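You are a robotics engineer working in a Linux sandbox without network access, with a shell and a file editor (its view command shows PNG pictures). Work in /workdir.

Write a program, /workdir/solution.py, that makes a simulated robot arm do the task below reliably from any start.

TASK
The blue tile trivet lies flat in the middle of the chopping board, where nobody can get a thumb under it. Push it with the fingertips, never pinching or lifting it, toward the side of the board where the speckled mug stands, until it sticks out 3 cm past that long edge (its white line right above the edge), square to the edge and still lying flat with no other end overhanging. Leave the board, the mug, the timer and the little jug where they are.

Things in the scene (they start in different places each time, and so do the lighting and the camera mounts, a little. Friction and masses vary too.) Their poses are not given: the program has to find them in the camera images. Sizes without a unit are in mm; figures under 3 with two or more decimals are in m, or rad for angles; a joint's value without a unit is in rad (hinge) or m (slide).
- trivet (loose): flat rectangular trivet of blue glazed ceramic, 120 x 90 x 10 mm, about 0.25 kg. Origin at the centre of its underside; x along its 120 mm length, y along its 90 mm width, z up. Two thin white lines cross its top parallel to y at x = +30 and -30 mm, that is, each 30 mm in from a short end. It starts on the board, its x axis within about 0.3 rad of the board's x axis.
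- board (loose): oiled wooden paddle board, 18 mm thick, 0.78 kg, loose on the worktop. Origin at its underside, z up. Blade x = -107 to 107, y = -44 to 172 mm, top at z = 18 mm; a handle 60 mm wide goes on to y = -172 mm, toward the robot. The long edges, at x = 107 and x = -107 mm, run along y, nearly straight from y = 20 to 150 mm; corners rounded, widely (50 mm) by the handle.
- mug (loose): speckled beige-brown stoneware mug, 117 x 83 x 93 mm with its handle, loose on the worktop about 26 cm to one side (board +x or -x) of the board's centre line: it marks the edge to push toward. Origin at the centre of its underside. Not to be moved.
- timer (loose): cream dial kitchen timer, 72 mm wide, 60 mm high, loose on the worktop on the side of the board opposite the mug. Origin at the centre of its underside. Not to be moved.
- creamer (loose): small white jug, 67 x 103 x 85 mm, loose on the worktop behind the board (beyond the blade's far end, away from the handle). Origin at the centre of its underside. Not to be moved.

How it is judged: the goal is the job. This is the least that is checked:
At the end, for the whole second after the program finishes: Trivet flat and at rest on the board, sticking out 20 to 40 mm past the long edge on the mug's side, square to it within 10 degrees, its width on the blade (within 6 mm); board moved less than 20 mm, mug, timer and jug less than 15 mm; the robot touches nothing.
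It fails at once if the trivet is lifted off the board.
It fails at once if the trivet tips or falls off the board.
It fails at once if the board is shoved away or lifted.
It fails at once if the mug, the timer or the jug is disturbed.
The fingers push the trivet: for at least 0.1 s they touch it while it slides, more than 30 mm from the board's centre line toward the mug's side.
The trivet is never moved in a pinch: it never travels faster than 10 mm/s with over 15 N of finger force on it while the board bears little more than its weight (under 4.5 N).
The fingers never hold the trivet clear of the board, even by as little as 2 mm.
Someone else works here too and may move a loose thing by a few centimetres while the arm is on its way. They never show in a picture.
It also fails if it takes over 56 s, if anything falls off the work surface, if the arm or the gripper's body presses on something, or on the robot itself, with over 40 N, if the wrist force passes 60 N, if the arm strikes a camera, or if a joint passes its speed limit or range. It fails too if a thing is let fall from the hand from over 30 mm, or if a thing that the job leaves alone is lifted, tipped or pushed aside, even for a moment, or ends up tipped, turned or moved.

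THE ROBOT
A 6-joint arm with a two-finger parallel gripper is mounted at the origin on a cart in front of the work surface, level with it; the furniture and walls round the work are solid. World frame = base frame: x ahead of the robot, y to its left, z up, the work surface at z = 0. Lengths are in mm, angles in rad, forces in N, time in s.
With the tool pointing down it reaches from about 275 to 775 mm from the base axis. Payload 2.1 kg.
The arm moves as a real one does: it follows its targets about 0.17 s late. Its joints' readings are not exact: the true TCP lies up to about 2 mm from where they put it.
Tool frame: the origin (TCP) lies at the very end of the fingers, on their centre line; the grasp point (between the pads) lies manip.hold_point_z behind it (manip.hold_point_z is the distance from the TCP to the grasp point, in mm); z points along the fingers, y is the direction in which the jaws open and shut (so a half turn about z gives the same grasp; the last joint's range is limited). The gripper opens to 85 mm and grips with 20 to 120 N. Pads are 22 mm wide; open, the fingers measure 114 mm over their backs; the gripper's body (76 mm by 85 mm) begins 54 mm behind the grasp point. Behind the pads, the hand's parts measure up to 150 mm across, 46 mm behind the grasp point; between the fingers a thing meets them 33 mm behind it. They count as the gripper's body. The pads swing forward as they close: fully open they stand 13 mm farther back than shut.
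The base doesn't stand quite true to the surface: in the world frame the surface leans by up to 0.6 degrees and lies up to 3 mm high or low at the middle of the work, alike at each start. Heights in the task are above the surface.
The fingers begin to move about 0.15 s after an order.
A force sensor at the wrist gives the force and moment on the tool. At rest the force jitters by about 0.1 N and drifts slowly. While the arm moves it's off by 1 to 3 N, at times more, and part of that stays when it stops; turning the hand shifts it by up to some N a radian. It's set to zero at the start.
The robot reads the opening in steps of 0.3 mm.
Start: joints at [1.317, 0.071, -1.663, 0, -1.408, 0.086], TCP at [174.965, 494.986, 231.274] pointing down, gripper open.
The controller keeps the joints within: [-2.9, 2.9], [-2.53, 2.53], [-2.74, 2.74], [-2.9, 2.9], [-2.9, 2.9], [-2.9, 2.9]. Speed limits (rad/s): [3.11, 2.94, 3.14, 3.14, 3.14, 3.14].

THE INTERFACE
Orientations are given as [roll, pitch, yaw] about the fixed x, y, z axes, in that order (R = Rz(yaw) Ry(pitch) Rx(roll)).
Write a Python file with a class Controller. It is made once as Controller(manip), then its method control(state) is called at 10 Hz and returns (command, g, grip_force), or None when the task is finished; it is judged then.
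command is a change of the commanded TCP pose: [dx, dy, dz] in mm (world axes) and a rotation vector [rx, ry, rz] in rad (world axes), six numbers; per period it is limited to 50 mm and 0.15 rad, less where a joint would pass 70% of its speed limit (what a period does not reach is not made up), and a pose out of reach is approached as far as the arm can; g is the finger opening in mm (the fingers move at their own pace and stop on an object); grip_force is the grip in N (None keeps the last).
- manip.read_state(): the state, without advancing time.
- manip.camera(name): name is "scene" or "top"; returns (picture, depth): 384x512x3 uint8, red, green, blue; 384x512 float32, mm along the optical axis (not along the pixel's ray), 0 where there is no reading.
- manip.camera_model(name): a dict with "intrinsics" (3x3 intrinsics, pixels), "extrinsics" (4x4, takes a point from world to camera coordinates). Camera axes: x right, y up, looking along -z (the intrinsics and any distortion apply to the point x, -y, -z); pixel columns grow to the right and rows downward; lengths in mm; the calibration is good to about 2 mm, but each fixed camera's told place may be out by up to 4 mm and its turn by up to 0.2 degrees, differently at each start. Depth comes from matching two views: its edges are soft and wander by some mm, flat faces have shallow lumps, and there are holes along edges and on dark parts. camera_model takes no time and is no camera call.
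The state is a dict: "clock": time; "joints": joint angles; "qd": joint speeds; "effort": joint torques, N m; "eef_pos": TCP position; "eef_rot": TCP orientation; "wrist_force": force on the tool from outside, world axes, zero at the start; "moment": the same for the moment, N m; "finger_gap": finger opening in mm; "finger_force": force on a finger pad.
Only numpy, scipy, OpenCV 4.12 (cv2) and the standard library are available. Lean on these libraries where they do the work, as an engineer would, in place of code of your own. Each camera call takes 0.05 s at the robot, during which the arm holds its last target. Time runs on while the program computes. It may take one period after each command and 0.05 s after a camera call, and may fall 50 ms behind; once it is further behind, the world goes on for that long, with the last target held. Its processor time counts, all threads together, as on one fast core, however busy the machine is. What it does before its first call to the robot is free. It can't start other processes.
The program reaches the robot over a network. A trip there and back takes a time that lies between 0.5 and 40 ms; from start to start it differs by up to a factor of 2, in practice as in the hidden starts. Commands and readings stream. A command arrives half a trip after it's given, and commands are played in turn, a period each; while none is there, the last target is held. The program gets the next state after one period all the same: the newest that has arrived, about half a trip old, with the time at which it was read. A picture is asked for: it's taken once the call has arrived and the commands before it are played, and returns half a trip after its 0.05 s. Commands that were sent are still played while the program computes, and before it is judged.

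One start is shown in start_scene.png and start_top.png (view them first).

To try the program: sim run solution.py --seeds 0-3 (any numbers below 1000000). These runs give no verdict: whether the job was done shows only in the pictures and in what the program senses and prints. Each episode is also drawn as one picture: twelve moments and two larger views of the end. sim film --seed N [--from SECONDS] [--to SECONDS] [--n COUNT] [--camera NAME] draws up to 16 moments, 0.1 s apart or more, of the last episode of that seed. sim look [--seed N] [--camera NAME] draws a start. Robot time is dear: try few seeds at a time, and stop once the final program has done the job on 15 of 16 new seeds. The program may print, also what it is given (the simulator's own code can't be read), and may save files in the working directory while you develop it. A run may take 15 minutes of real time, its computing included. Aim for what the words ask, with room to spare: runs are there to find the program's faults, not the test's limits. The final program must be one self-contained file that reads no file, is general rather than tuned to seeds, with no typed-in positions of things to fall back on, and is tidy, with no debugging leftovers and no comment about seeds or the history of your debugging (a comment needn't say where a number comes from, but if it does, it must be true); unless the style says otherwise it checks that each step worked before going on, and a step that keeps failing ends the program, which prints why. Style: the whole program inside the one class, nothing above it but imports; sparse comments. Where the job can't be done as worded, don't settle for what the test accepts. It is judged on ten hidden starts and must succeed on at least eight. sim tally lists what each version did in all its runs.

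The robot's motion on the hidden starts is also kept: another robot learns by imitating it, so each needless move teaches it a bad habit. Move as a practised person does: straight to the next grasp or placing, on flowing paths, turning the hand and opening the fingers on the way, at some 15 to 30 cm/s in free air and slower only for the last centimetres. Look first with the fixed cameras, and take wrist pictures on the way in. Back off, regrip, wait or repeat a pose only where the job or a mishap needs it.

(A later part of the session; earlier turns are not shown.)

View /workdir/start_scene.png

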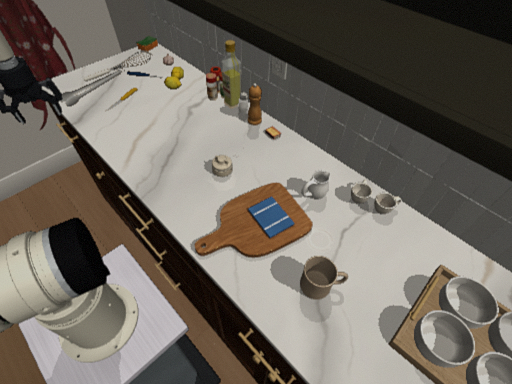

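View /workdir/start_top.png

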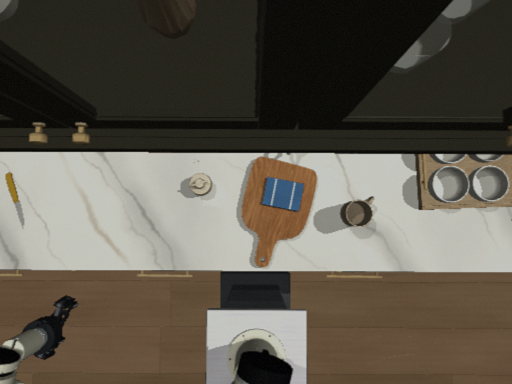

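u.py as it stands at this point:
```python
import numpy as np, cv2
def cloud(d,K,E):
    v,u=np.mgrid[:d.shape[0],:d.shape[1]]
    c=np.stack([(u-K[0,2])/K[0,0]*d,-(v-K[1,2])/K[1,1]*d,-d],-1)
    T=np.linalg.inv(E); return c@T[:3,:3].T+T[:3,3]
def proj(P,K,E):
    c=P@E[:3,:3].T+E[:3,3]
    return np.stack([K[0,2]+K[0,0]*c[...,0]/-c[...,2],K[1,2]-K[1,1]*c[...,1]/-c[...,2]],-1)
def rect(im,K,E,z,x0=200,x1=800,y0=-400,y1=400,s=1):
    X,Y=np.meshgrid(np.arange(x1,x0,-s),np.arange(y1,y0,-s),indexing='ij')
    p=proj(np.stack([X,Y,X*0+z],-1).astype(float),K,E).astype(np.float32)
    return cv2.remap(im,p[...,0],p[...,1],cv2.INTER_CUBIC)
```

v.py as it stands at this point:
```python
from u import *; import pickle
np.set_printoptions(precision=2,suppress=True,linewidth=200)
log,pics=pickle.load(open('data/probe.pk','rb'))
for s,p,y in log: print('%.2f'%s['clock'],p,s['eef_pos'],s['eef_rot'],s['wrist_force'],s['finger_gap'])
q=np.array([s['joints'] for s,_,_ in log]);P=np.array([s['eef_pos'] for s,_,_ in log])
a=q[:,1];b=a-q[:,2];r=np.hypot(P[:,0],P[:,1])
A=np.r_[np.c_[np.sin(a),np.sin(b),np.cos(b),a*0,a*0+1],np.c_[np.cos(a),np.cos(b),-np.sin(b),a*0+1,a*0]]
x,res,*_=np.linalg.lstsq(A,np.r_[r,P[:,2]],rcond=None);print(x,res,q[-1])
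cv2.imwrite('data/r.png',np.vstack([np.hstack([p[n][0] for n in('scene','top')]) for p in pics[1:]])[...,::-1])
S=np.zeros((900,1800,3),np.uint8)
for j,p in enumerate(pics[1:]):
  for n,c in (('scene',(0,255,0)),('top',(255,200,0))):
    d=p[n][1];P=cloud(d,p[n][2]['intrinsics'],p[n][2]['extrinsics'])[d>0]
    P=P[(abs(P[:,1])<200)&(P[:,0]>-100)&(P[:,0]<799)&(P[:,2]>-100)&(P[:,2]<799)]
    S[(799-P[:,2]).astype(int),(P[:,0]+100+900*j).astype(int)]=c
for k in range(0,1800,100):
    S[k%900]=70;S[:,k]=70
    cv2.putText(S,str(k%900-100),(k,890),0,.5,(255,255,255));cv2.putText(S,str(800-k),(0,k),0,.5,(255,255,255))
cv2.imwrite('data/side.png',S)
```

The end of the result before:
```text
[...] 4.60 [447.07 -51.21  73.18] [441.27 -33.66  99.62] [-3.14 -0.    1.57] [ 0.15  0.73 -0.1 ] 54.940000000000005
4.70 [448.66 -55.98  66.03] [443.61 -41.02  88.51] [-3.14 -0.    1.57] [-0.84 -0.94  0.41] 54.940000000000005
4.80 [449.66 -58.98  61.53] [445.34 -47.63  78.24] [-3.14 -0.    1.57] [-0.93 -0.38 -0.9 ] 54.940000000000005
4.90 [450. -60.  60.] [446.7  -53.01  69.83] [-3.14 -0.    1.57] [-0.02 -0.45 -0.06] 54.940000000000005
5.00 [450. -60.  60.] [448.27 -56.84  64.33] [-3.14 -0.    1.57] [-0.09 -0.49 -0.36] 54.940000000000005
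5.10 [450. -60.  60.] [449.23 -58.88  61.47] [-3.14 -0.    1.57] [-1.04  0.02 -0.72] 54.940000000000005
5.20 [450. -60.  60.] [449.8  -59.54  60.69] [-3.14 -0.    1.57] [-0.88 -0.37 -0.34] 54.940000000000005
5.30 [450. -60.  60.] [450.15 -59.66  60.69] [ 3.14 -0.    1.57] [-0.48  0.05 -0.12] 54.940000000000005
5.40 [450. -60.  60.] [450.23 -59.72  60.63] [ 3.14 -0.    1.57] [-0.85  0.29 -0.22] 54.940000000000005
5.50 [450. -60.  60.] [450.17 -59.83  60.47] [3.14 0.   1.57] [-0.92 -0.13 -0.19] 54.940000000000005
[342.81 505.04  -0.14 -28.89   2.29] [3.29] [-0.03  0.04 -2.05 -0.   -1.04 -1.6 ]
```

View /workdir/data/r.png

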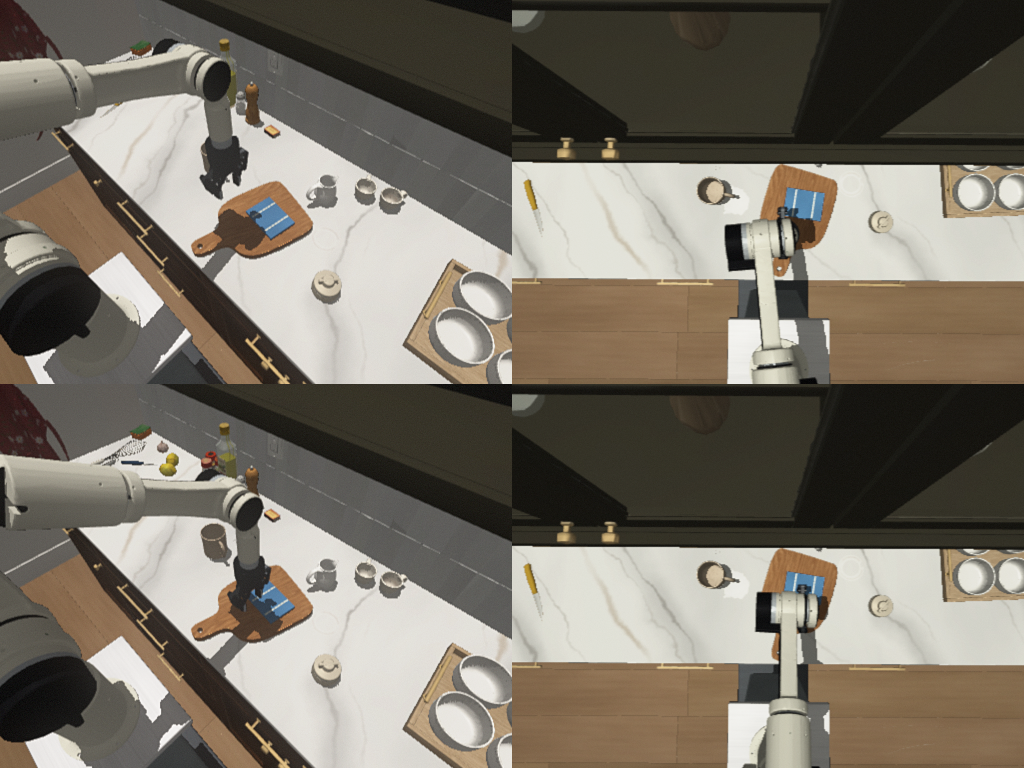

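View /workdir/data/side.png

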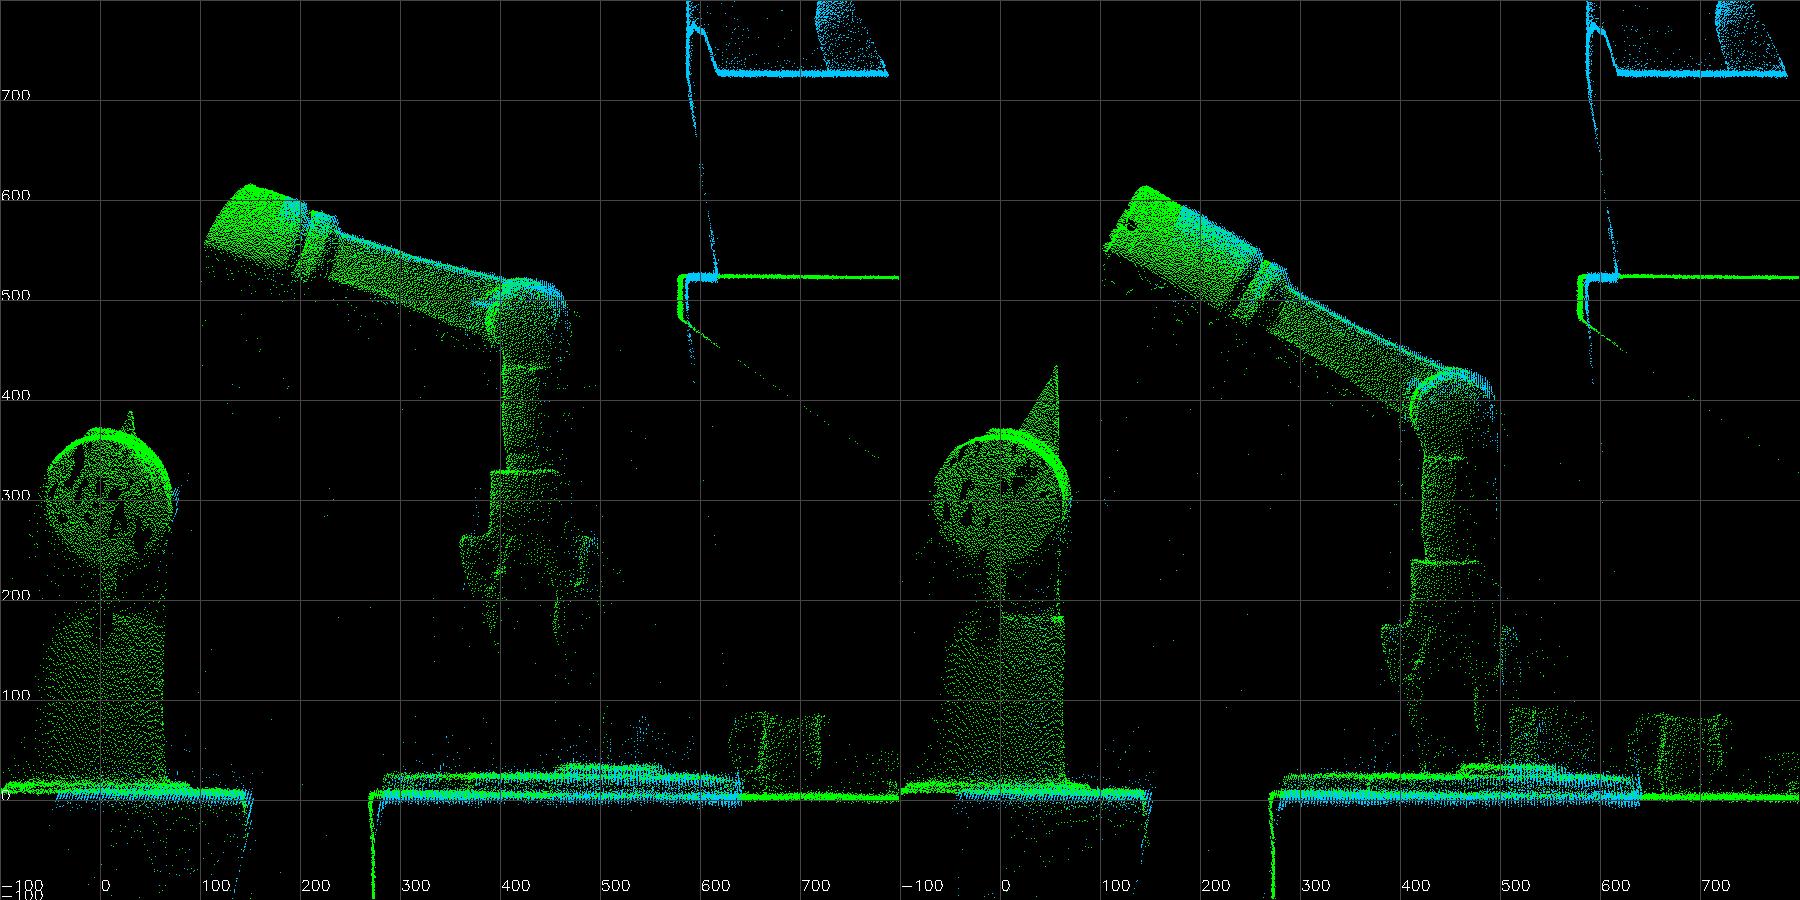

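```bash
cd /workdir; cat > v.py <<'E'
from u import *
from scipy.optimize import least_squares
np.set_printoptions(precision=2,suppress=True,linewidth=200)
def rbox(p,cx,cy,hx,hy,r):
    q=np.abs(p-[cx,cy])-np.stack([hx-r,hy-r],-1)
    return np.linalg.norm(np.maximum(q,0),axis=-1)+np.minimum(q.max(-1),0)-r
def sdf(p):
    r=np.where(p[:,1]<64,50.,22.)
    return np.minimum(rbox(p,0,64,107,108,r),rbox(p,0,-80,30,92,r*0+25))
S=np.zeros((1200,1800,3),np.uint8)
for i in range(8):
  g=np.load(f'data/g{i}.npz')
  for j,n in enumerate(('top','scene')):
    K,E=g[n+'_K'],g[n+'_E']; d=g[n+'_d0']; im=g[n+'_im0'].astype(float); P=cloud(d,K,E)
    roi=(d>0)&(P[...,0]>290)&(P[...,0]<750)&(abs(P[...,1])<400)
    m=roi&(abs(P[...,2])<10)
    for k in range(3):
        c=np.linalg.lstsq(np.c_[P[m][:,:2]-[500,0],np.ones(m.sum())],P[m][:,2],rcond=None)[0]
        h=P[...,2]-((P[...,:2]-[500,0])@c[:2]+c[2]); m=roi&(abs(h)<6)
    w=(im[...,0]-im[...,2])/(im.sum(-1)+10)
    wood=(w>0.12)&(P[...,0]>240)&(h>-20)&(h<45)|(w>0.12)&(d==0); blue=(w<-.1)&roi&(h>15)&(h<45)
    nl,lab,st,_=cv2.connectedComponentsWithStats(wood.astype(np.uint8)); L=1+np.argmax(st[1:,4]); wood=lab==L
    print(i,n,c*[1000,1000,1],'hb %.1f ht %.1f'%(np.median(h[wood]),np.median(h[blue])),'w',np.percentile(w[wood],[5,50,95]),np.percentile(w[blue],[5,50,95]),np.percentile(w[m],[1,50,99]))
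    up=cv2.resize(wood.astype(np.uint8),None,fx=4,fy=4,interpolation=0)
    ct=max(cv2.findContours(up,cv2.RETR_EXTERNAL,cv2.CHAIN_APPROX_NONE)[0],key=len)[::4,0]
    uv=(ct+.5)/4-.5
    T=np.linalg.inv(E); ray=np.c_[(uv[:,0]-K[0,2])/K[0,0],-(uv[:,1]-K[1,2])/K[1,1],-np.ones(len(uv))]@T[:3,:3].T;o=T[:3,3]
    def at(z):
        t=(z+c[2]+(o[:2]-[500,0])@c[:2]-o[2])/(ray[:,2]-ray[:,:2]@c[:2]); return o[:2]+t[:,None]*ray[:,:2]
    A,B=at(2),at(16)
    def loc(p,x):
        cs,sn=np.cos(x[2]),np.sin(x[2]); return (p-x[:2])@np.array([[cs,-sn],[sn,cs]])
    f=lambda x:np.minimum(sdf(loc(A,x)),sdf(loc(B,x)))
    r=least_squares(f,[*B.mean(0),-np.pi/2],loss='soft_l1',x_scale=[1,1,.01]);x=r.x
    t=loc(P[blue][:,:2].mean(0)[None],x)
    print('    ',x,np.median(abs(r.fun)),t)
    Q=np.where((sdf(loc(A,x))<sdf(loc(B,x)))[:,None],loc(A,x),loc(B,x))
    for q in Q: cv2.circle(S,(int(450+900*j+3*q[0]),int(600-3*q[1])),1,(0,255,0),-1)
Y,X=np.mgrid[:1200,:900]
z=abs(sdf(np.c_[(X.ravel()-450)/3,(600-Y.ravel())/3])).reshape(1200,900)<.2
S[np.hstack([z,z])]=(0,0,255)
for k in range(0,1800,60): S[k%1200]|=40;S[:,(k+30)%1800]|=40
cv2.imwrite('data/r.png',S)
E
python3 v.py
```

View /workdir/data/r.png

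```text
0 top [-3.8  -4.27  1.32] hb 18.3 ht 27.1 w [0.2  0.26 0.27] [-0.22 -0.21 -0.14] [0.01 0.02 0.03]
     [453.15 -40.23  -1.87] 2.20018757209931 [[14.85 69.5 ]]
0 scene [-7.7  -1.6   3.39] hb 18.3 ht 28.0 w [0.16 0.23 0.25] [-0.21 -0.2  -0.14] [0.01 0.02 0.03]
     [447.77 -40.63  -1.86] 2.3076200147062877 [[21.5  67.87]]
1 top [-3.43 -2.87 -0.43] hb 18.3 ht 28.1 w [0.2  0.26 0.28] [-0.22 -0.21 -0.13] [0.02 0.02 0.03]
     [440.33 -35.36  -1.82] 2.2820650897513133 [[ 4.94 64.23]]
1 scene [-3.94 -1.64 -3.23] hb 18.3 ht 28.6 w [0.24 0.29 0.32] [-0.26 -0.24 -0.16] [0.02 0.02 0.04]
     [437.14 -30.6   -1.81] 2.443769814433475 [[10.77 61.31]]
2 top [-0.83 -1.16 -7.42] hb 17.8 ht 27.9 w [0.21 0.28 0.29] [-0.22 -0.21 -0.16] [0.03 0.04 0.06]
     [443.97  86.18  -1.31] 2.3981449316390524 [[-9.82 55.37]]
2 scene [-4.36 -2.01 -2.71] hb 18.1 ht 27.5 w [0.23 0.31 0.34] [-0.26 -0.23 -0.16] [0.04 0.04 0.05]
     [449.71  83.03  -1.3 ] 2.313745821571331 [[-5.89 51.18]]
3 top [-6.67 -8.02  0.12] hb 17.9 ht 27.7 w [0.2  0.25 0.27] [-0.23 -0.22 -0.15] [0.01 0.01 0.02]
     [430.68 -51.19  -1.52] 2.356988405130963 [[-20.4   56.54]]
3 scene [-3.5  -7.28 -2.62] hb 18.3 ht 27.9 w [0.24 0.29 0.31] [-0.28 -0.25 -0.19] [0.01 0.02 0.03]
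     [431.46 -45.64  -1.52] 2.764434350586569 [[-15.73  53.76]]
4 top [-5.69 -4.58 -1.4 ] hb 18.3 ht 27.1 w [0.2  0.25 0.27] [-0.24 -0.23 -0.16] [-0.   -0.    0.02]
     [452.37   4.1   -1.81] 3.4446585684331623 [[ 5.42 58.69]]
4 scene [-6.46 -5.64 -0.68] hb 18.7 ht 28.4 w [0.18 0.26 0.28] [-0.23 -0.21 -0.13] [0.   0.   0.03]
     [459.25   4.6   -1.82] 2.340030667103303 [[11.73 51.92]]
5 top [-5.84 -5.52 -1.4 ] hb 17.7 ht 28.8 w [0.21 0.27 0.29] [-0.22 -0.21 -0.15] [-0.01 -0.01  0.04]
     [455.15  56.9   -1.71] 2.378905240375687 [[-21.82  54.96]]
5 scene [-6.26 -5.71 -2.86] hb 18.3 ht 28.3 w [0.25 0.31 0.33] [-0.27 -0.24 -0.13] [-0.01 -0.01  0.04]
     [459.71  58.52  -1.7 ] 2.2837092138788364 [[-16.92  51.11]]
6 top [-2.98 -5.8  -0.58] hb 18.7 ht 28.5 w [0.19 0.22 0.23] [-0.21 -0.21 -0.14] [0.   0.   0.02]
     [447.63 -29.77  -1.65] 2.139627979885347 [[24.15 61.7 ]]
6 scene [-3.9  -5.05  2.87] hb 18.3 ht 28.0 w [0.19 0.25 0.27] [-0.23 -0.21 -0.12] [0.01 0.01 0.02]
     [448.68 -26.42  -1.64] 2.420520199401496 [[29.18 58.32]]
7 top [ 0.44 -3.23 -1.24] hb 18.2 ht 28.0 w [0.21 0.26 0.28] [-0.24 -0.24 -0.15] [0.   0.   0.03]
     [451.26  72.28  -1.74] 2.127549179968426 [[-10.17  68.87]]
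7 scene [-5.76 -4.15 -3.53] hb 18.0 ht 28.1 w [0.17 0.26 0.28] [-0.23 -0.22 -0.14] [0.01 0.01 0.03]
     [450.59  75.33  -1.74] 2.105653654998008 [[-4.01 65.61]]
```

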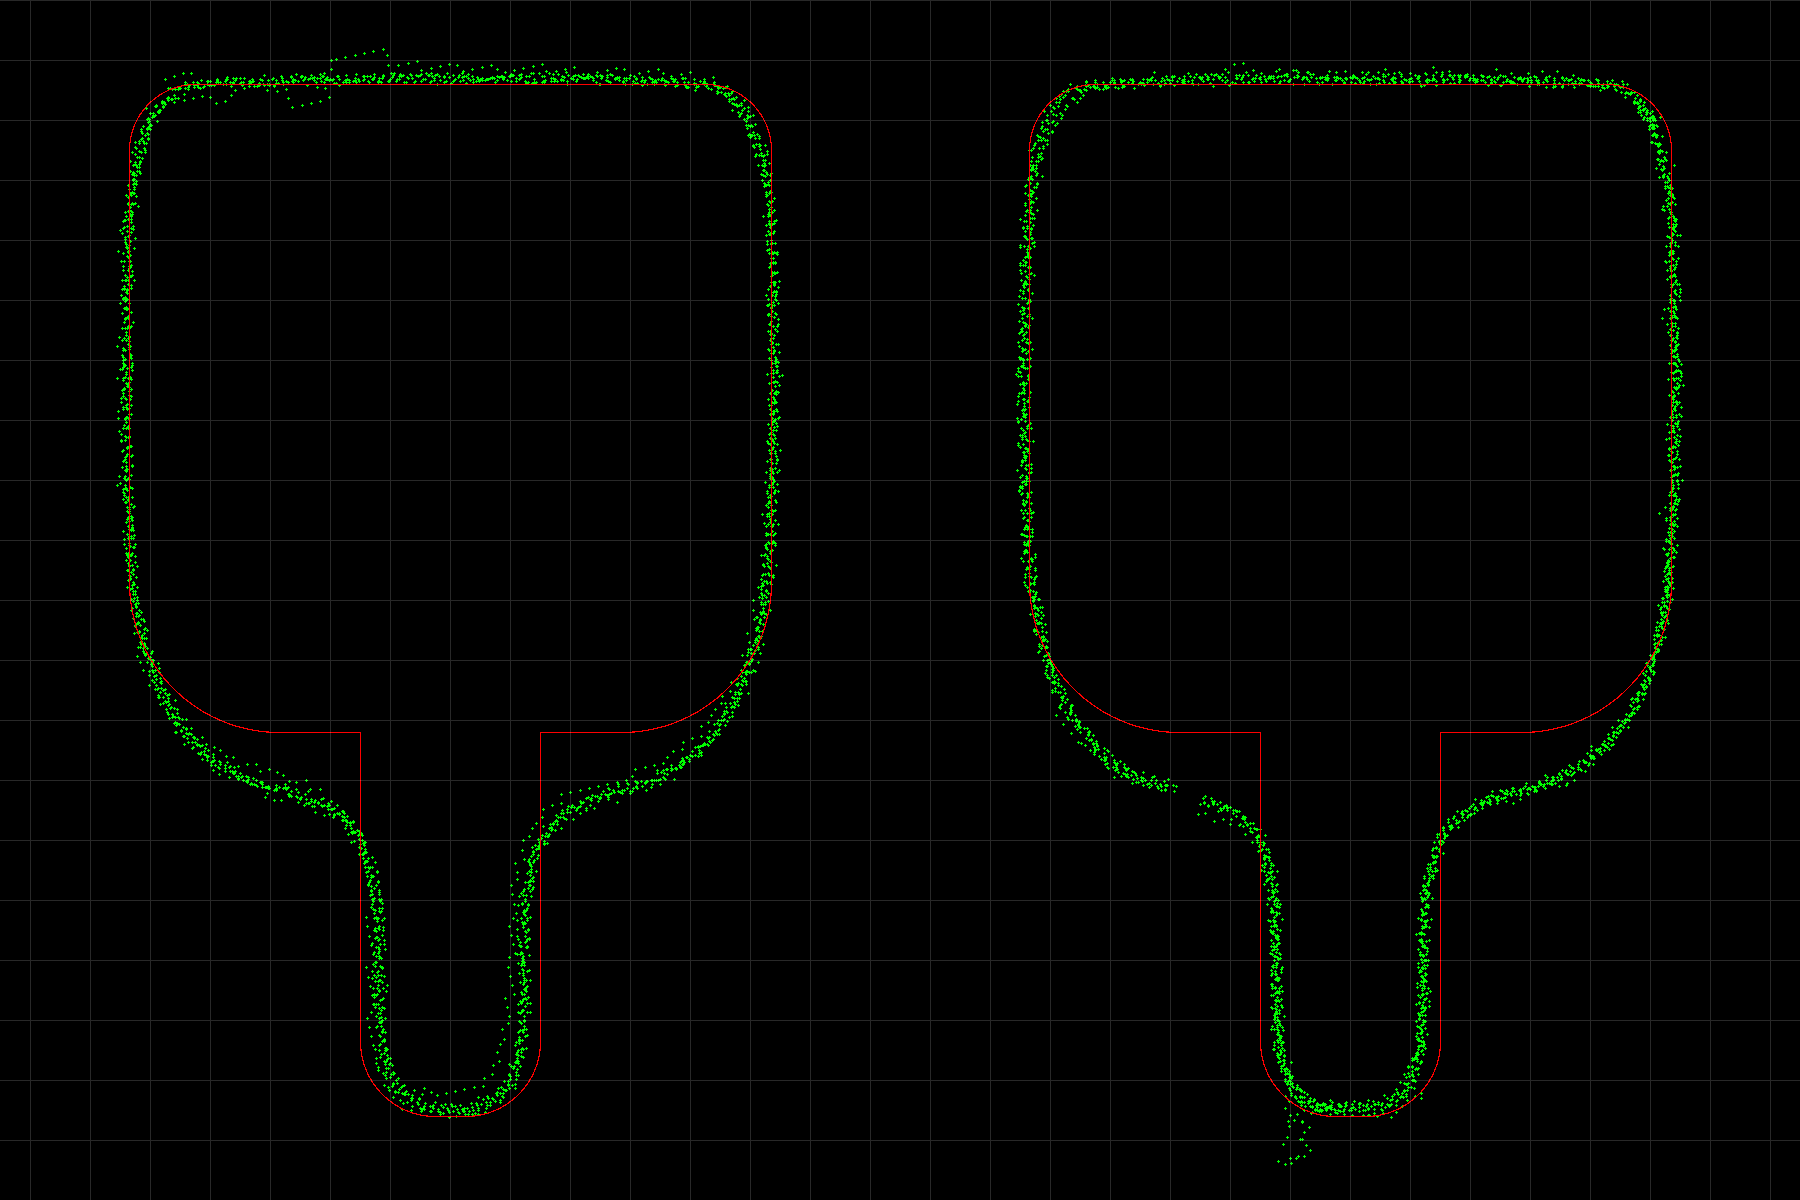

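```bash
cd /workdir; cat > solution.py <<'E'
import cv2
import numpy as np
from scipy import ndimage
from scipy.integrate import cumulative_trapezoid
from scipy.interpolate import BPoly
from scipy.optimize import least_squares


class Controller:
    """Sets two spread fingertips down behind the trivet and steers it over the board's edge.

    Flat poses are (x, y, yaw), hand poses (x, y, z, yaw); mm, rad, N and s throughout.
    """

    DT = 0.1
    BOARD_TOP, TRIVET_TOP = 18.0, 28.0
    HALF_LENGTH, HALF_WIDTH = 60.0, 45.0
    EDGE, OVERHANG = 107.0, 30.0
    LANE, LANE_PLAY = 85.0, 12.0  # board y that keeps the trivet on the edge's straight part
    BOARD_HALF_OUTLINE = [
        (0, 172), (60, 171.5), (82, 170.5), (91, 168), (98, 161), (103, 148), (105.5, 131),
        (107, 108), (107.5, 68), (107, 28), (105.5, 3), (101.5, -17), (95, -35), (86, -49),
        (75, -58), (60, -64), (45, -69), (35, -74), (29, -82), (25.5, -94), (24.3, -112),
        (24.5, -137), (23.5, -155), (20, -165), (12, -170.5), (0, -172)]
    MAP_RADIUS = 320

    OPENING = 60.0
    TIP_SETBACK = 5.0  # of the fingertips behind the TCP at that opening
    HALF_PAD = 11.0
    LEAD_IN = 12.0
    HOVER = 14.0
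    SKIM = 3.5
    TOUCH_FORCE, BUMP_FORCE = 3.5, 15.0
    ATTEMPTS = 4

    def __init__(self, manip):
        self.manip = manip
        half = np.array(self.BOARD_HALF_OUTLINE)
        self.board_map = self.distance_map(np.vstack([half, half[::-1] * (-1, 1)]))
        corners = np.array([(1, 1), (-1, 1), (-1, -1), (1, -1)])
        self.trivet_map = self.distance_map(corners * (self.HALF_LENGTH, self.HALF_WIDTH))
        self.rays, self.planes = {}, {}
        self.camera_offset = np.zeros(3)
        self.board = self.trivet = self.side = self.state = self.hand = None
        self.speed = 0.0
        self.forces = []
        self.steps = self.run()

    def control(self, state):
        self.state = state
        self.forces = self.forces[-14:] + [np.array(state["wrist_force"])]
        return next(self.steps, None)

    # The job

    def run(self):
        self.hand = np.r_[self.state["eef_pos"], self.state["eef_rot"][2]]
        try:
            self.survey()
        except RuntimeError as error:
            print(f"Stopped: {error}")
            return
        for _ in range(self.ATTEMPTS):
            try:
                yield from self.approach()
                yield from self.touch_down()
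                yield from self.push()
                break
            except RuntimeError as error:
                trouble = error
                print(f"{self.state['clock']:.1f} s: {trouble}")
                yield from self.withdraw(35.0)
        else:
            print(f"Stopped after {self.ATTEMPTS} attempts: {trouble}")
            return
        yield from self.withdraw(45.0)
        yield from self.settle()
        self.report()

    def approach(self):
        for look_at in (250.0, 70.0, 0.0):
            spot = self.landing()
            distance = np.linalg.norm((spot - self.hand)[:2])
            above = spot + (0, 0, min(2.7 * np.sqrt(distance), 65.0), 0)
            yield from self.follow(self.curve(above, spot), 280.0, 400.0, 25.0, look_at)
            self.look()
        if not self.lined_up():
            raise RuntimeError("the trivet is no longer in front of the fingers")

    def touch_down(self):
        """Feels for the board, since the cameras' heights are too rough for a 10 mm tile."""
        expected = self.board_level(self.hand)
        rest = np.median(self.forces, axis=0)[2]
        while self.forces[-1][2] - rest < self.TOUCH_FORCE:
            if self.state["eef_pos"][2] < expected - 7.0:
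                raise RuntimeError("the fingertips found no board")
            self.speed = 25.0 if self.hand[2] > expected + 6.0 else 10.0
            yield self.command(self.hand - (0, 0, self.speed * self.DT, 0))
        level = self.state["eef_pos"][2]
        self.speed = 0.0
        yield self.command(np.r_[self.hand[:2], level + self.SKIM, self.hand[3]])
        self.look()
        if level > expected + 7.0 or not self.lined_up():
            raise RuntimeError("the fingertips did not land behind the trivet")

    def push(self):
        reach = self.HALF_LENGTH + self.HALF_PAD
        grip = np.array([-reach, self.relative(self.trivet, self.hand[[0, 1, 3]])[1], 0.0])
        start = self.trivet
        for look_at in (20.0, 0.0, 0.0):
            yield from self.follow(self.push_path(start, grip), 65.0, 150.0, 8.0, look_at)
            if not look_at:
                yield from self.settle()
            tcp = self.look()
            grip = np.r_[self.relative(self.trivet, np.r_[tcp[:2], 0.0])[:2], 0.0]
            if abs(grip[0] + reach) > 10.0 or abs(grip[1]) > 14.0:
                raise RuntimeError("the trivet slipped from the fingertips")
            if not look_at and self.placement()[0] > self.OVERHANG - 2.5:
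                return
            heading = self.nearest_turn(self.hand[3], self.trivet[2])
            start = self.compose(np.r_[self.hand[:2], heading], -grip)
        raise RuntimeError("the trivet stays short of its mark")

    def withdraw(self, height):
        back = self.compose(np.r_[self.hand[:2], self.trivet[2]], (-15.0, 0.0, 0.0))
        top = self.board_level(back) + height
        if self.hand[2] < top:
            low, high = (np.r_[back[:2], z, self.hand[3]] for z in (self.hand[2] + 5.0, top))
            self.speed = 0.0
            yield from self.follow(self.curve(low, high), 180.0, 400.0, 15.0, guarded=False)

    def report(self):
        overhang, lane, skew = self.placement()
        done = abs(overhang - self.OVERHANG) < 7.0 and abs(skew) < 0.12
        print(f"{'Done' if done else 'Failed, off the mark'}: overhang {overhang:.1f} mm, "
              f"skew {np.degrees(skew):.1f} deg, centre at board y = {lane:.0f} mm")

    # Planning

    def goal(self):
        x = self.side * (self.EDGE + self.OVERHANG - self.HALF_LENGTH)
        return self.compose(self.board, (x, self.LANE, 0.0 if self.side > 0 else np.pi))

    def placement(self):
        x, _, skew = self.relative(self.goal(), self.trivet)
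        return self.OVERHANG + x, self.relative(self.board, self.trivet)[1], skew

    def board_level(self, place):
        """TCP height at which the fingertips meet the board, going by the cameras."""
        plane = np.mean(list(self.planes.values()), axis=0)
        return plane @ (place[0], place[1], 1.0) + self.BOARD_TOP - self.TIP_SETBACK

    def landing(self):
        behind = self.HALF_LENGTH + self.HALF_PAD + self.LEAD_IN
        spot = self.compose(self.trivet, (-behind, 0.0, 0.0))
        yaw = self.nearest_turn(spot[2], self.hand[3])
        return np.r_[spot[:2], self.board_level(spot) + self.HOVER, yaw]

    def lined_up(self):
        error = self.landing() - self.hand
        return np.linalg.norm(error[:2]) < 5.0 and abs(error[3]) < 0.08

    def push_path(self, start, grip):
        """Hand poses that square the trivet up while it slides from start to the goal."""
        goal = self.goal()
        x, y, skew = self.relative(goal, start)
        length = max(-x, 0.5)
        travel = np.linspace(0.0, length, 30)
        turning = max(length - 6.0, 0.6 * length)
        yaw = skew * np.clip(1.0 - travel / turning, 0.0, 1.0)
        side = y + cumulative_trapezoid(np.tan(yaw), travel, initial=0.0)
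        crab = (np.clip(side[-1], -self.LANE_PLAY, self.LANE_PLAY) - side[-1]) / length
        # Turning and crabbing both shift the line of force, which must stay between the fingers.
        friction_radius, span = 60.0, 28.0
        shift = friction_radius ** 2 * -skew / turning
        crab = np.clip(crab, *((np.array([-span, span]) - shift) / self.HALF_LENGTH))
        side += np.clip(crab, -0.25, 0.25) * travel
        path = [self.hand]
        lift = self.hand[2] - self.board_level(self.hand)
        for pose in zip(x + travel, side, yaw):
            hand = self.compose(self.compose(goal, pose), grip)
            path.append(np.r_[hand[:2], self.board_level(hand) + lift,
                              self.nearest_turn(hand[2], self.hand[3])])
        return np.array(path)

    def curve(self, *points):
        controls = np.array([self.hand, *points])
        return BPoly(controls[:, None], [0, 1])(np.linspace(0, 1, 80))

    # Motion

    def command(self, pose):
        step, self.hand = pose - self.hand, pose
        return np.r_[step[:3], 0.0, 0.0, step[3]], self.OPENING, None

    def follow(self, path, top_speed, acceleration, end_speed, leave=0.0, guarded=True):
        """Runs along the path, handing back at full flow once only `leave` of it is left."""
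        pieces = np.linalg.norm(np.diff(path, axis=0) * (1, 1, 1, 60), axis=1)
        along = np.r_[0.0, np.cumsum(pieces)]
        done, gain = 0.0, acceleration * self.DT
        while along[-1] - done > leave + 1e-3:
            force = np.linalg.norm(self.forces[-1] - np.median(self.forces, axis=0))
            if guarded and force > self.BUMP_FORCE:
                raise RuntimeError(f"the hand met a force of {force:.0f} N")
            braking = np.sqrt(end_speed ** 2 + 2 * acceleration * (along[-1] - done)) - gain / 2
            self.speed = min(top_speed, self.speed + gain, max(braking, end_speed))
            done = min(done + self.speed * self.DT, along[-1])
            yield self.command(np.array([np.interp(done, along, axis) for axis in path.T]))

    def settle(self):
        self.speed = 0.0
        for _ in range(5):
            if np.linalg.norm(self.state["eef_pos"] - self.hand[:3]) < 1.5:
                return
            yield self.command(self.hand)

    # Seeing

    def survey(self):
        top, scene = self.view("top"), self.view("scene")
        self.board, self.trivet = self.locate(scene)
        self.side = self.mug_side(scene)
        # The two cameras are out in different ways, so their mean is nearer the truth.
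        self.camera_offset[:2] = (self.locate(top)[1] - self.trivet)[:2] / 2
        self.adopt(self.board, self.trivet)

    def look(self):
        """Finds board and trivet anew and returns where the TCP was in that picture."""
        before = self.state["eef_pos"]
        view = self.view("scene")
        tcp = (before + self.manip.read_state()["eef_pos"]) / 2
        self.adopt(*self.locate(view))
        return tcp

    def adopt(self, board, trivet):
        self.board, self.trivet = board + self.camera_offset, trivet + self.camera_offset
        self.trivet[2] = self.nearest_turn(trivet[2], self.goal()[2])

    def view(self, name):
        picture, depth = self.manip.camera(name)
        if name not in self.rays:
            model = self.manip.camera_model(name)
            to_world = np.linalg.inv(model["extrinsics"])
            unproject = to_world[:3, :3] * (1, -1, -1) @ np.linalg.inv(model["intrinsics"])
            rows, columns = np.indices(depth.shape)
            rays = np.dstack([columns, rows, np.ones_like(rows)]) @ unproject.T
            self.rays[name] = to_world[:3, 3], unproject, rays.astype(np.float32)
        origin, _, rays = self.rays[name]
        points = rays * np.where(depth > 0, depth, np.nan)[..., None] + origin.astype(np.float32)
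        if name not in self.planes:
            self.planes[name] = self.fit_worktop(points[::3, ::3].reshape(-1, 3))
        plane = self.planes[name].astype(np.float32)
        height = points[..., 2] - points[..., 0] * plane[0] - points[..., 1] * plane[1] - plane[2]
        return name, picture.astype(np.float32), points[..., :2], height

    @staticmethod
    def fit_worktop(points):
        points = points[(points[:, 0] > 275) & (np.hypot(points[:, 0], points[:, 1]) < 775)]
        terms = np.c_[points[:, :2], np.ones(len(points))]
        plane = np.zeros(3)
        for band in (12.0, 7.0, 6.0):
            near = np.abs(terms @ plane - points[:, 2]) < band
            if near.sum() < 200:
                raise RuntimeError("the worktop is not in view")
            plane = np.linalg.lstsq(terms[near], points[near, 2], rcond=None)[0]
        return plane

    def locate(self, view):
        name, picture, xy, height = view
        red, green, blue = cv2.split(picture)
        brightness = red + green + blue
        warmth = (red - blue) / (brightness + 10.0)
        bare = np.abs(height) < 4.0
        warmth -= np.median(warmth[bare][::7])
        near = ~(height > 45.0) & ~(height < -12.0)
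        tile = self.regions(cv2.morphologyEx(np.uint8((warmth < -0.1) & near), cv2.MORPH_CLOSE,
                                             np.ones((4, 4)) if False else np.ones((5, 5))),
                            height, self.TRIVET_TOP)
        seen = xy[tile & (height > 0)]
        if len(seen) < 60:
            raise RuntimeError("the trivet is not in view")
        centre = np.median(seen, axis=0)
        around = ~(np.hypot(xy[..., 0] - centre[0], xy[..., 1] - centre[1]) > 300.0)
        wood = self.regions((warmth > 0.12) & near & around, height, self.BOARD_TOP)
        black = (brightness < 0.22 * np.median(brightness[bare][::7])) & (np.abs(warmth) < 0.12)
        hidden = (height > 45.0) | black

        if self.trivet is None:
            _, sides, angle = cv2.minAreaRect(seen)
            yaw = np.radians(angle + (90 if sides[0] < sides[1] else 0))
            guesses = [np.r_[centre, self.nearest_turn(yaw, -np.pi / 2)]]
        else:
            guesses = [self.trivet, np.r_[centre, self.trivet[2]]]
        trivet = self.fit("trivet", name, tile, hidden, self.trivet_map,
                          (self.BOARD_TOP, self.TRIVET_TOP), guesses)
        guess = self.compose(trivet, (0.0, -64.0, 0.0)) if self.board is None else self.board
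        board = self.fit("board", name, wood, hidden | tile, self.board_map,
                         (2.0, self.BOARD_TOP - 2.0), [guess])
        return board, trivet

    @staticmethod
    def regions(mask, height, level):
        """The sizeable patches of the mask that lie at about the given height."""
        _, labels, stats, _ = cv2.connectedComponentsWithStats(np.uint8(mask))
        keep = np.zeros(len(stats), bool)
        for label in np.flatnonzero(stats[1:, cv2.CC_STAT_AREA] >= 25) + 1:
            keep[label] = np.mean(np.abs(height[labels == label] - level) < 7.0) > 0.5
        return keep[labels]

    def fit(self, thing, name, mask, hidden, distances, levels, guesses):
        """Fits a slab's silhouette to the mask's border; hidden parts only bound it inside."""
        pixels = np.vstack([np.argwhere(mask[1:] != mask[:-1]) + (0.5, 0.0),
                            np.argwhere(mask[:, 1:] != mask[:, :-1]) + (0.0, 0.5)])
        hidden = cv2.dilate(np.uint8(hidden), np.ones((5, 5)))
        free = hidden[tuple(pixels.astype(int).T)] == 0
        if free.sum() < 30:
            raise RuntimeError(f"too little of the {thing} is in view")
        origin, unproject, _ = self.rays[name]
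        rays = np.c_[pixels[:, ::-1], np.ones(len(pixels))] @ unproject.T
        normal = np.r_[-self.planes[name][:2], 1.0]
        depths = [(z + self.planes[name][2] - origin @ normal) / (rays @ normal) for z in levels]
        border = origin[:2] + np.array(depths)[..., None] * rays[:, :2]

        def residuals(pose):
            local = (border - pose[:2]) @ self.rotation(pose[2]) + self.MAP_RADIUS
            gap = ndimage.map_coordinates(distances, [local[..., 1], local[..., 0]],
                                          order=1, mode="nearest").min(axis=0)
            return np.where(free, gap, np.maximum(gap, 0.0))

        def solve(pose, loss):
            return least_squares(residuals, pose, loss=loss, f_scale=2.0, x_scale=(1, 1, 0.015),
                                 ftol=1e-3, max_nfev=25)

        rough = min((solve(guess, "soft_l1") for guess in guesses), key=lambda r: r.cost)
        fine = solve(rough.x, "cauchy")
        if np.mean(np.abs(fine.fun[free]) < 3.5) < 0.6:
            raise RuntimeError(f"the {thing}'s outline does not match the picture")
        return fine.x

    def mug_side(self, view):
        """The mug is the taller of the two things that flank the board."""
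        _, _, xy, height = view
        raised = (height > 35.0) & (height < 120.0)
        local = (xy[raised] - self.board[:2]) @ self.rotation(self.board[2])
        tops = {}
        for side in (1, -1):
            flank = (np.abs(local[:, 0] - side * 260) < 90) & (np.abs(local[:, 1] - 64) < 130)
            tops[side] = np.percentile(height[raised][flank], 90) if flank.sum() > 40 else 0.0
        side = max(tops, key=tops.get)
        if tops[side] < 70.0 or tops[side] - tops[-side] < 10.0:
            raise RuntimeError("cannot tell on which side the mug stands")
        return side

    # Geometry

    def distance_map(self, outline):
        """Signed distance to the outline, on a 1 mm grid centred on its origin."""
        scale, size = 4, 2 * self.MAP_RADIUS
        inside = np.zeros((size * scale, size * scale), np.uint8)
        cv2.fillPoly(inside, [np.int32(np.round((outline + self.MAP_RADIUS) * scale))], 1)
        outer, inner = (cv2.distanceTransform(m, cv2.DIST_L2, cv2.DIST_MASK_PRECISE)
                        for m in (1 - inside, inside))
        return np.float64(outer - np.maximum(inner - 1, 0))[::scale, ::scale] / scale

    @staticmethod
    def rotation(yaw):
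        return np.array([[np.cos(yaw), -np.sin(yaw)], [np.sin(yaw), np.cos(yaw)]])

    @staticmethod
    def nearest_turn(yaw, reference):
        """The yaw, give or take half turns, that lies nearest the reference."""
        return reference + (yaw - reference + np.pi / 2) % np.pi - np.pi / 2

    def compose(self, frame, pose):
        return np.r_[frame[:2] + self.rotation(frame[2]) @ pose[:2], frame[2] + pose[2]]

    def relative(self, frame, pose):
        return np.r_[(pose[:2] - frame[:2]) @ self.rotation(frame[2]), pose[2] - frame[2]]
E
sed -i 's/np.ones((4, 4)) if False else //' solution.py
cat > off.py <<'E'
import numpy as np, time, pickle, cv2
from solution import Controller
np.set_printoptions(precision=2,suppress=True,linewidth=200)
class M:
    def __init__(s,g): s.g=g; s.k=0
    def camera(s,n): return s.g[f'{n}_im{s.k}'],s.g[f'{n}_d{s.k}']
    def camera_model(s,n): return dict(intrinsics=s.g[n+'_K'],extrinsics=s.g[n+'_E'])
if __name__=='__main__':
  for i in range(8):
    m=M(dict(np.load(f'data/g{i}.npz'))); c=Controller(m)
    t=time.process_time(); c.survey(); t1=time.process_time()-t
    print(i,'side',c.side,'board',c.board,'off',c.camera_offset,'t %.3f'%t1)
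    for n in('scene','top'):
        m.k=1;t=time.process_time();v=c.view(n);b,tr=c.locate(v);t=time.process_time()-t
        print('   ',n,c.relative(b,tr)*[1,1,57.3],'t %.3f'%t)
    _,_,xy,h=c.view('scene'); r=(h>35)&(h<120); l=(xy[r]-c.board[:2])@c.rotation(c.board[2])
    for s in(1,-1):
        f=(abs(l[:,0]-s*260)<90)&(abs(l[:,1]-64)<130); print('      ',s,f.sum(),np.median(l[f],0),np.percentile(h[r][f],90))
  log,pics=pickle.load(open('data/probe.pk','rb'))
  m=M(dict(np.load('data/g0.npz'))); c=Controller(m); c.survey()
  for p in pics:
    for n in ('scene','top'):
        m.g[n+'_im0'],m.g[n+'_d0']=p[n][:2]
        b,tr=c.locate(c.view(n)); print(n,b,tr,c.relative(b,tr)*[1,1,57.3])
E
python3 off.py
```

```text
0 side -1 board [452.26 -40.63  -1.86] off [2.37 0.39 0.  ] t 0.068
    scene [ 16.06  68.03 187.76] t 0.024
    top [ 15.06  68.11 187.94] t 0.024
       1 557 [271.25  75.15] 58.373165
       -1 614 [-260.3    21.28] 84.19881
1 side -1 board [440.82 -32.25  -1.82] off [ 2.32 -1.58  0.  ] t 0.069
    scene [  6.83  62.52 164.76] t 0.029
    top [  4.69  63.33 164.85] t 0.026
       1 532 [262.02  57.99] 58.783707
       -1 633 [-265.02   52.62] 83.956955
2 side 1 board [448.94  85.11  -1.3 ] off [-1.75  1.85  0.  ] t 0.071
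    scene [-8.83 51.9  -2.68] t 0.026
    top [-8.91 54.35 -2.97] t 0.024
       1 780 [280.74  22.33] 84.279945
       -1 221 [-252.48   66.78] 56.70819
3 side 1 board [433.87 -47.46  -1.52] off [-0.22 -1.54  0.  ] t 0.069
    scene [-18.48  53.56 -12.48] t 0.046
    top [-20.31  54.93 -11.81] t 0.026
       1 907 [282.18  32.33] 84.777054
       -1 235 [-254.61   51.96] 57.287933
4 side 1 board [459.12   3.32  -1.82] off [-1.67 -0.99  0.  ] t 0.068
    scene [  4.16  53.47 -11.62] t 0.028
    top [  5.39  52.74 -11.06] t 0.024
       1 799 [284.62  64.35] 85.11819
       -1 206 [-250.64   72.24] 56.606888
5 side -1 board [459.88  57.73  -1.7 ] off [-1.25 -0.41  0.  ] t 0.067
    scene [-20.55  52.12 164.44] t 0.027
    top [-22.11  53.24 164.73] t 0.025
       1 442 [258.37  84.36] 59.20399
       -1 589 [-258.74   72.31] 84.47296
6 side -1 board [449.87 -28.19  -1.64] off [-0.61 -1.72  0.  ] t 0.083
    scene [ 24.22  60.38 174.19] t 0.025
    top [ 24.1   60.13 174.47] t 0.022
       1 566 [269.91  22.64] 58.26796
       -1 604 [-277.51  100.52] 83.721596
7 side 1 board [452.33  73.31  -1.74] off [ 0.32 -1.86  0.  ] t 0.063
    scene [-10.46  67.36   9.72] t 0.026
    top [-9.9  67.09 11.02] t 0.023
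       1 783 [270.34  40.89] 84.93944
       -1 187 [-256.32   45.69] 56.106667
scene [449.89 -41.03  -1.86] [510.51 -75.67   1.42] [ 16.    67.96 187.71]
top [454.47 -40.88  -1.86] [515.31 -74.9    1.41] [ 15.03  68.07 187.82]
scene [449.93 -41.33  -1.86] [510.63 -75.71   1.42] [ 15.76  67.95 187.7 ]
top [454.45 -40.71  -1.87] [514.85 -74.53   1.42] [ 14.72  67.64 188.39]
scene [449.59 -41.42  -1.86] [511.07 -73.88   1.42] [ 13.58  68.18 188.1 ]
top [454.39 -40.81  -1.86] [514.62 -74.56   1.42] [ 14.85  67.42 187.94]
```

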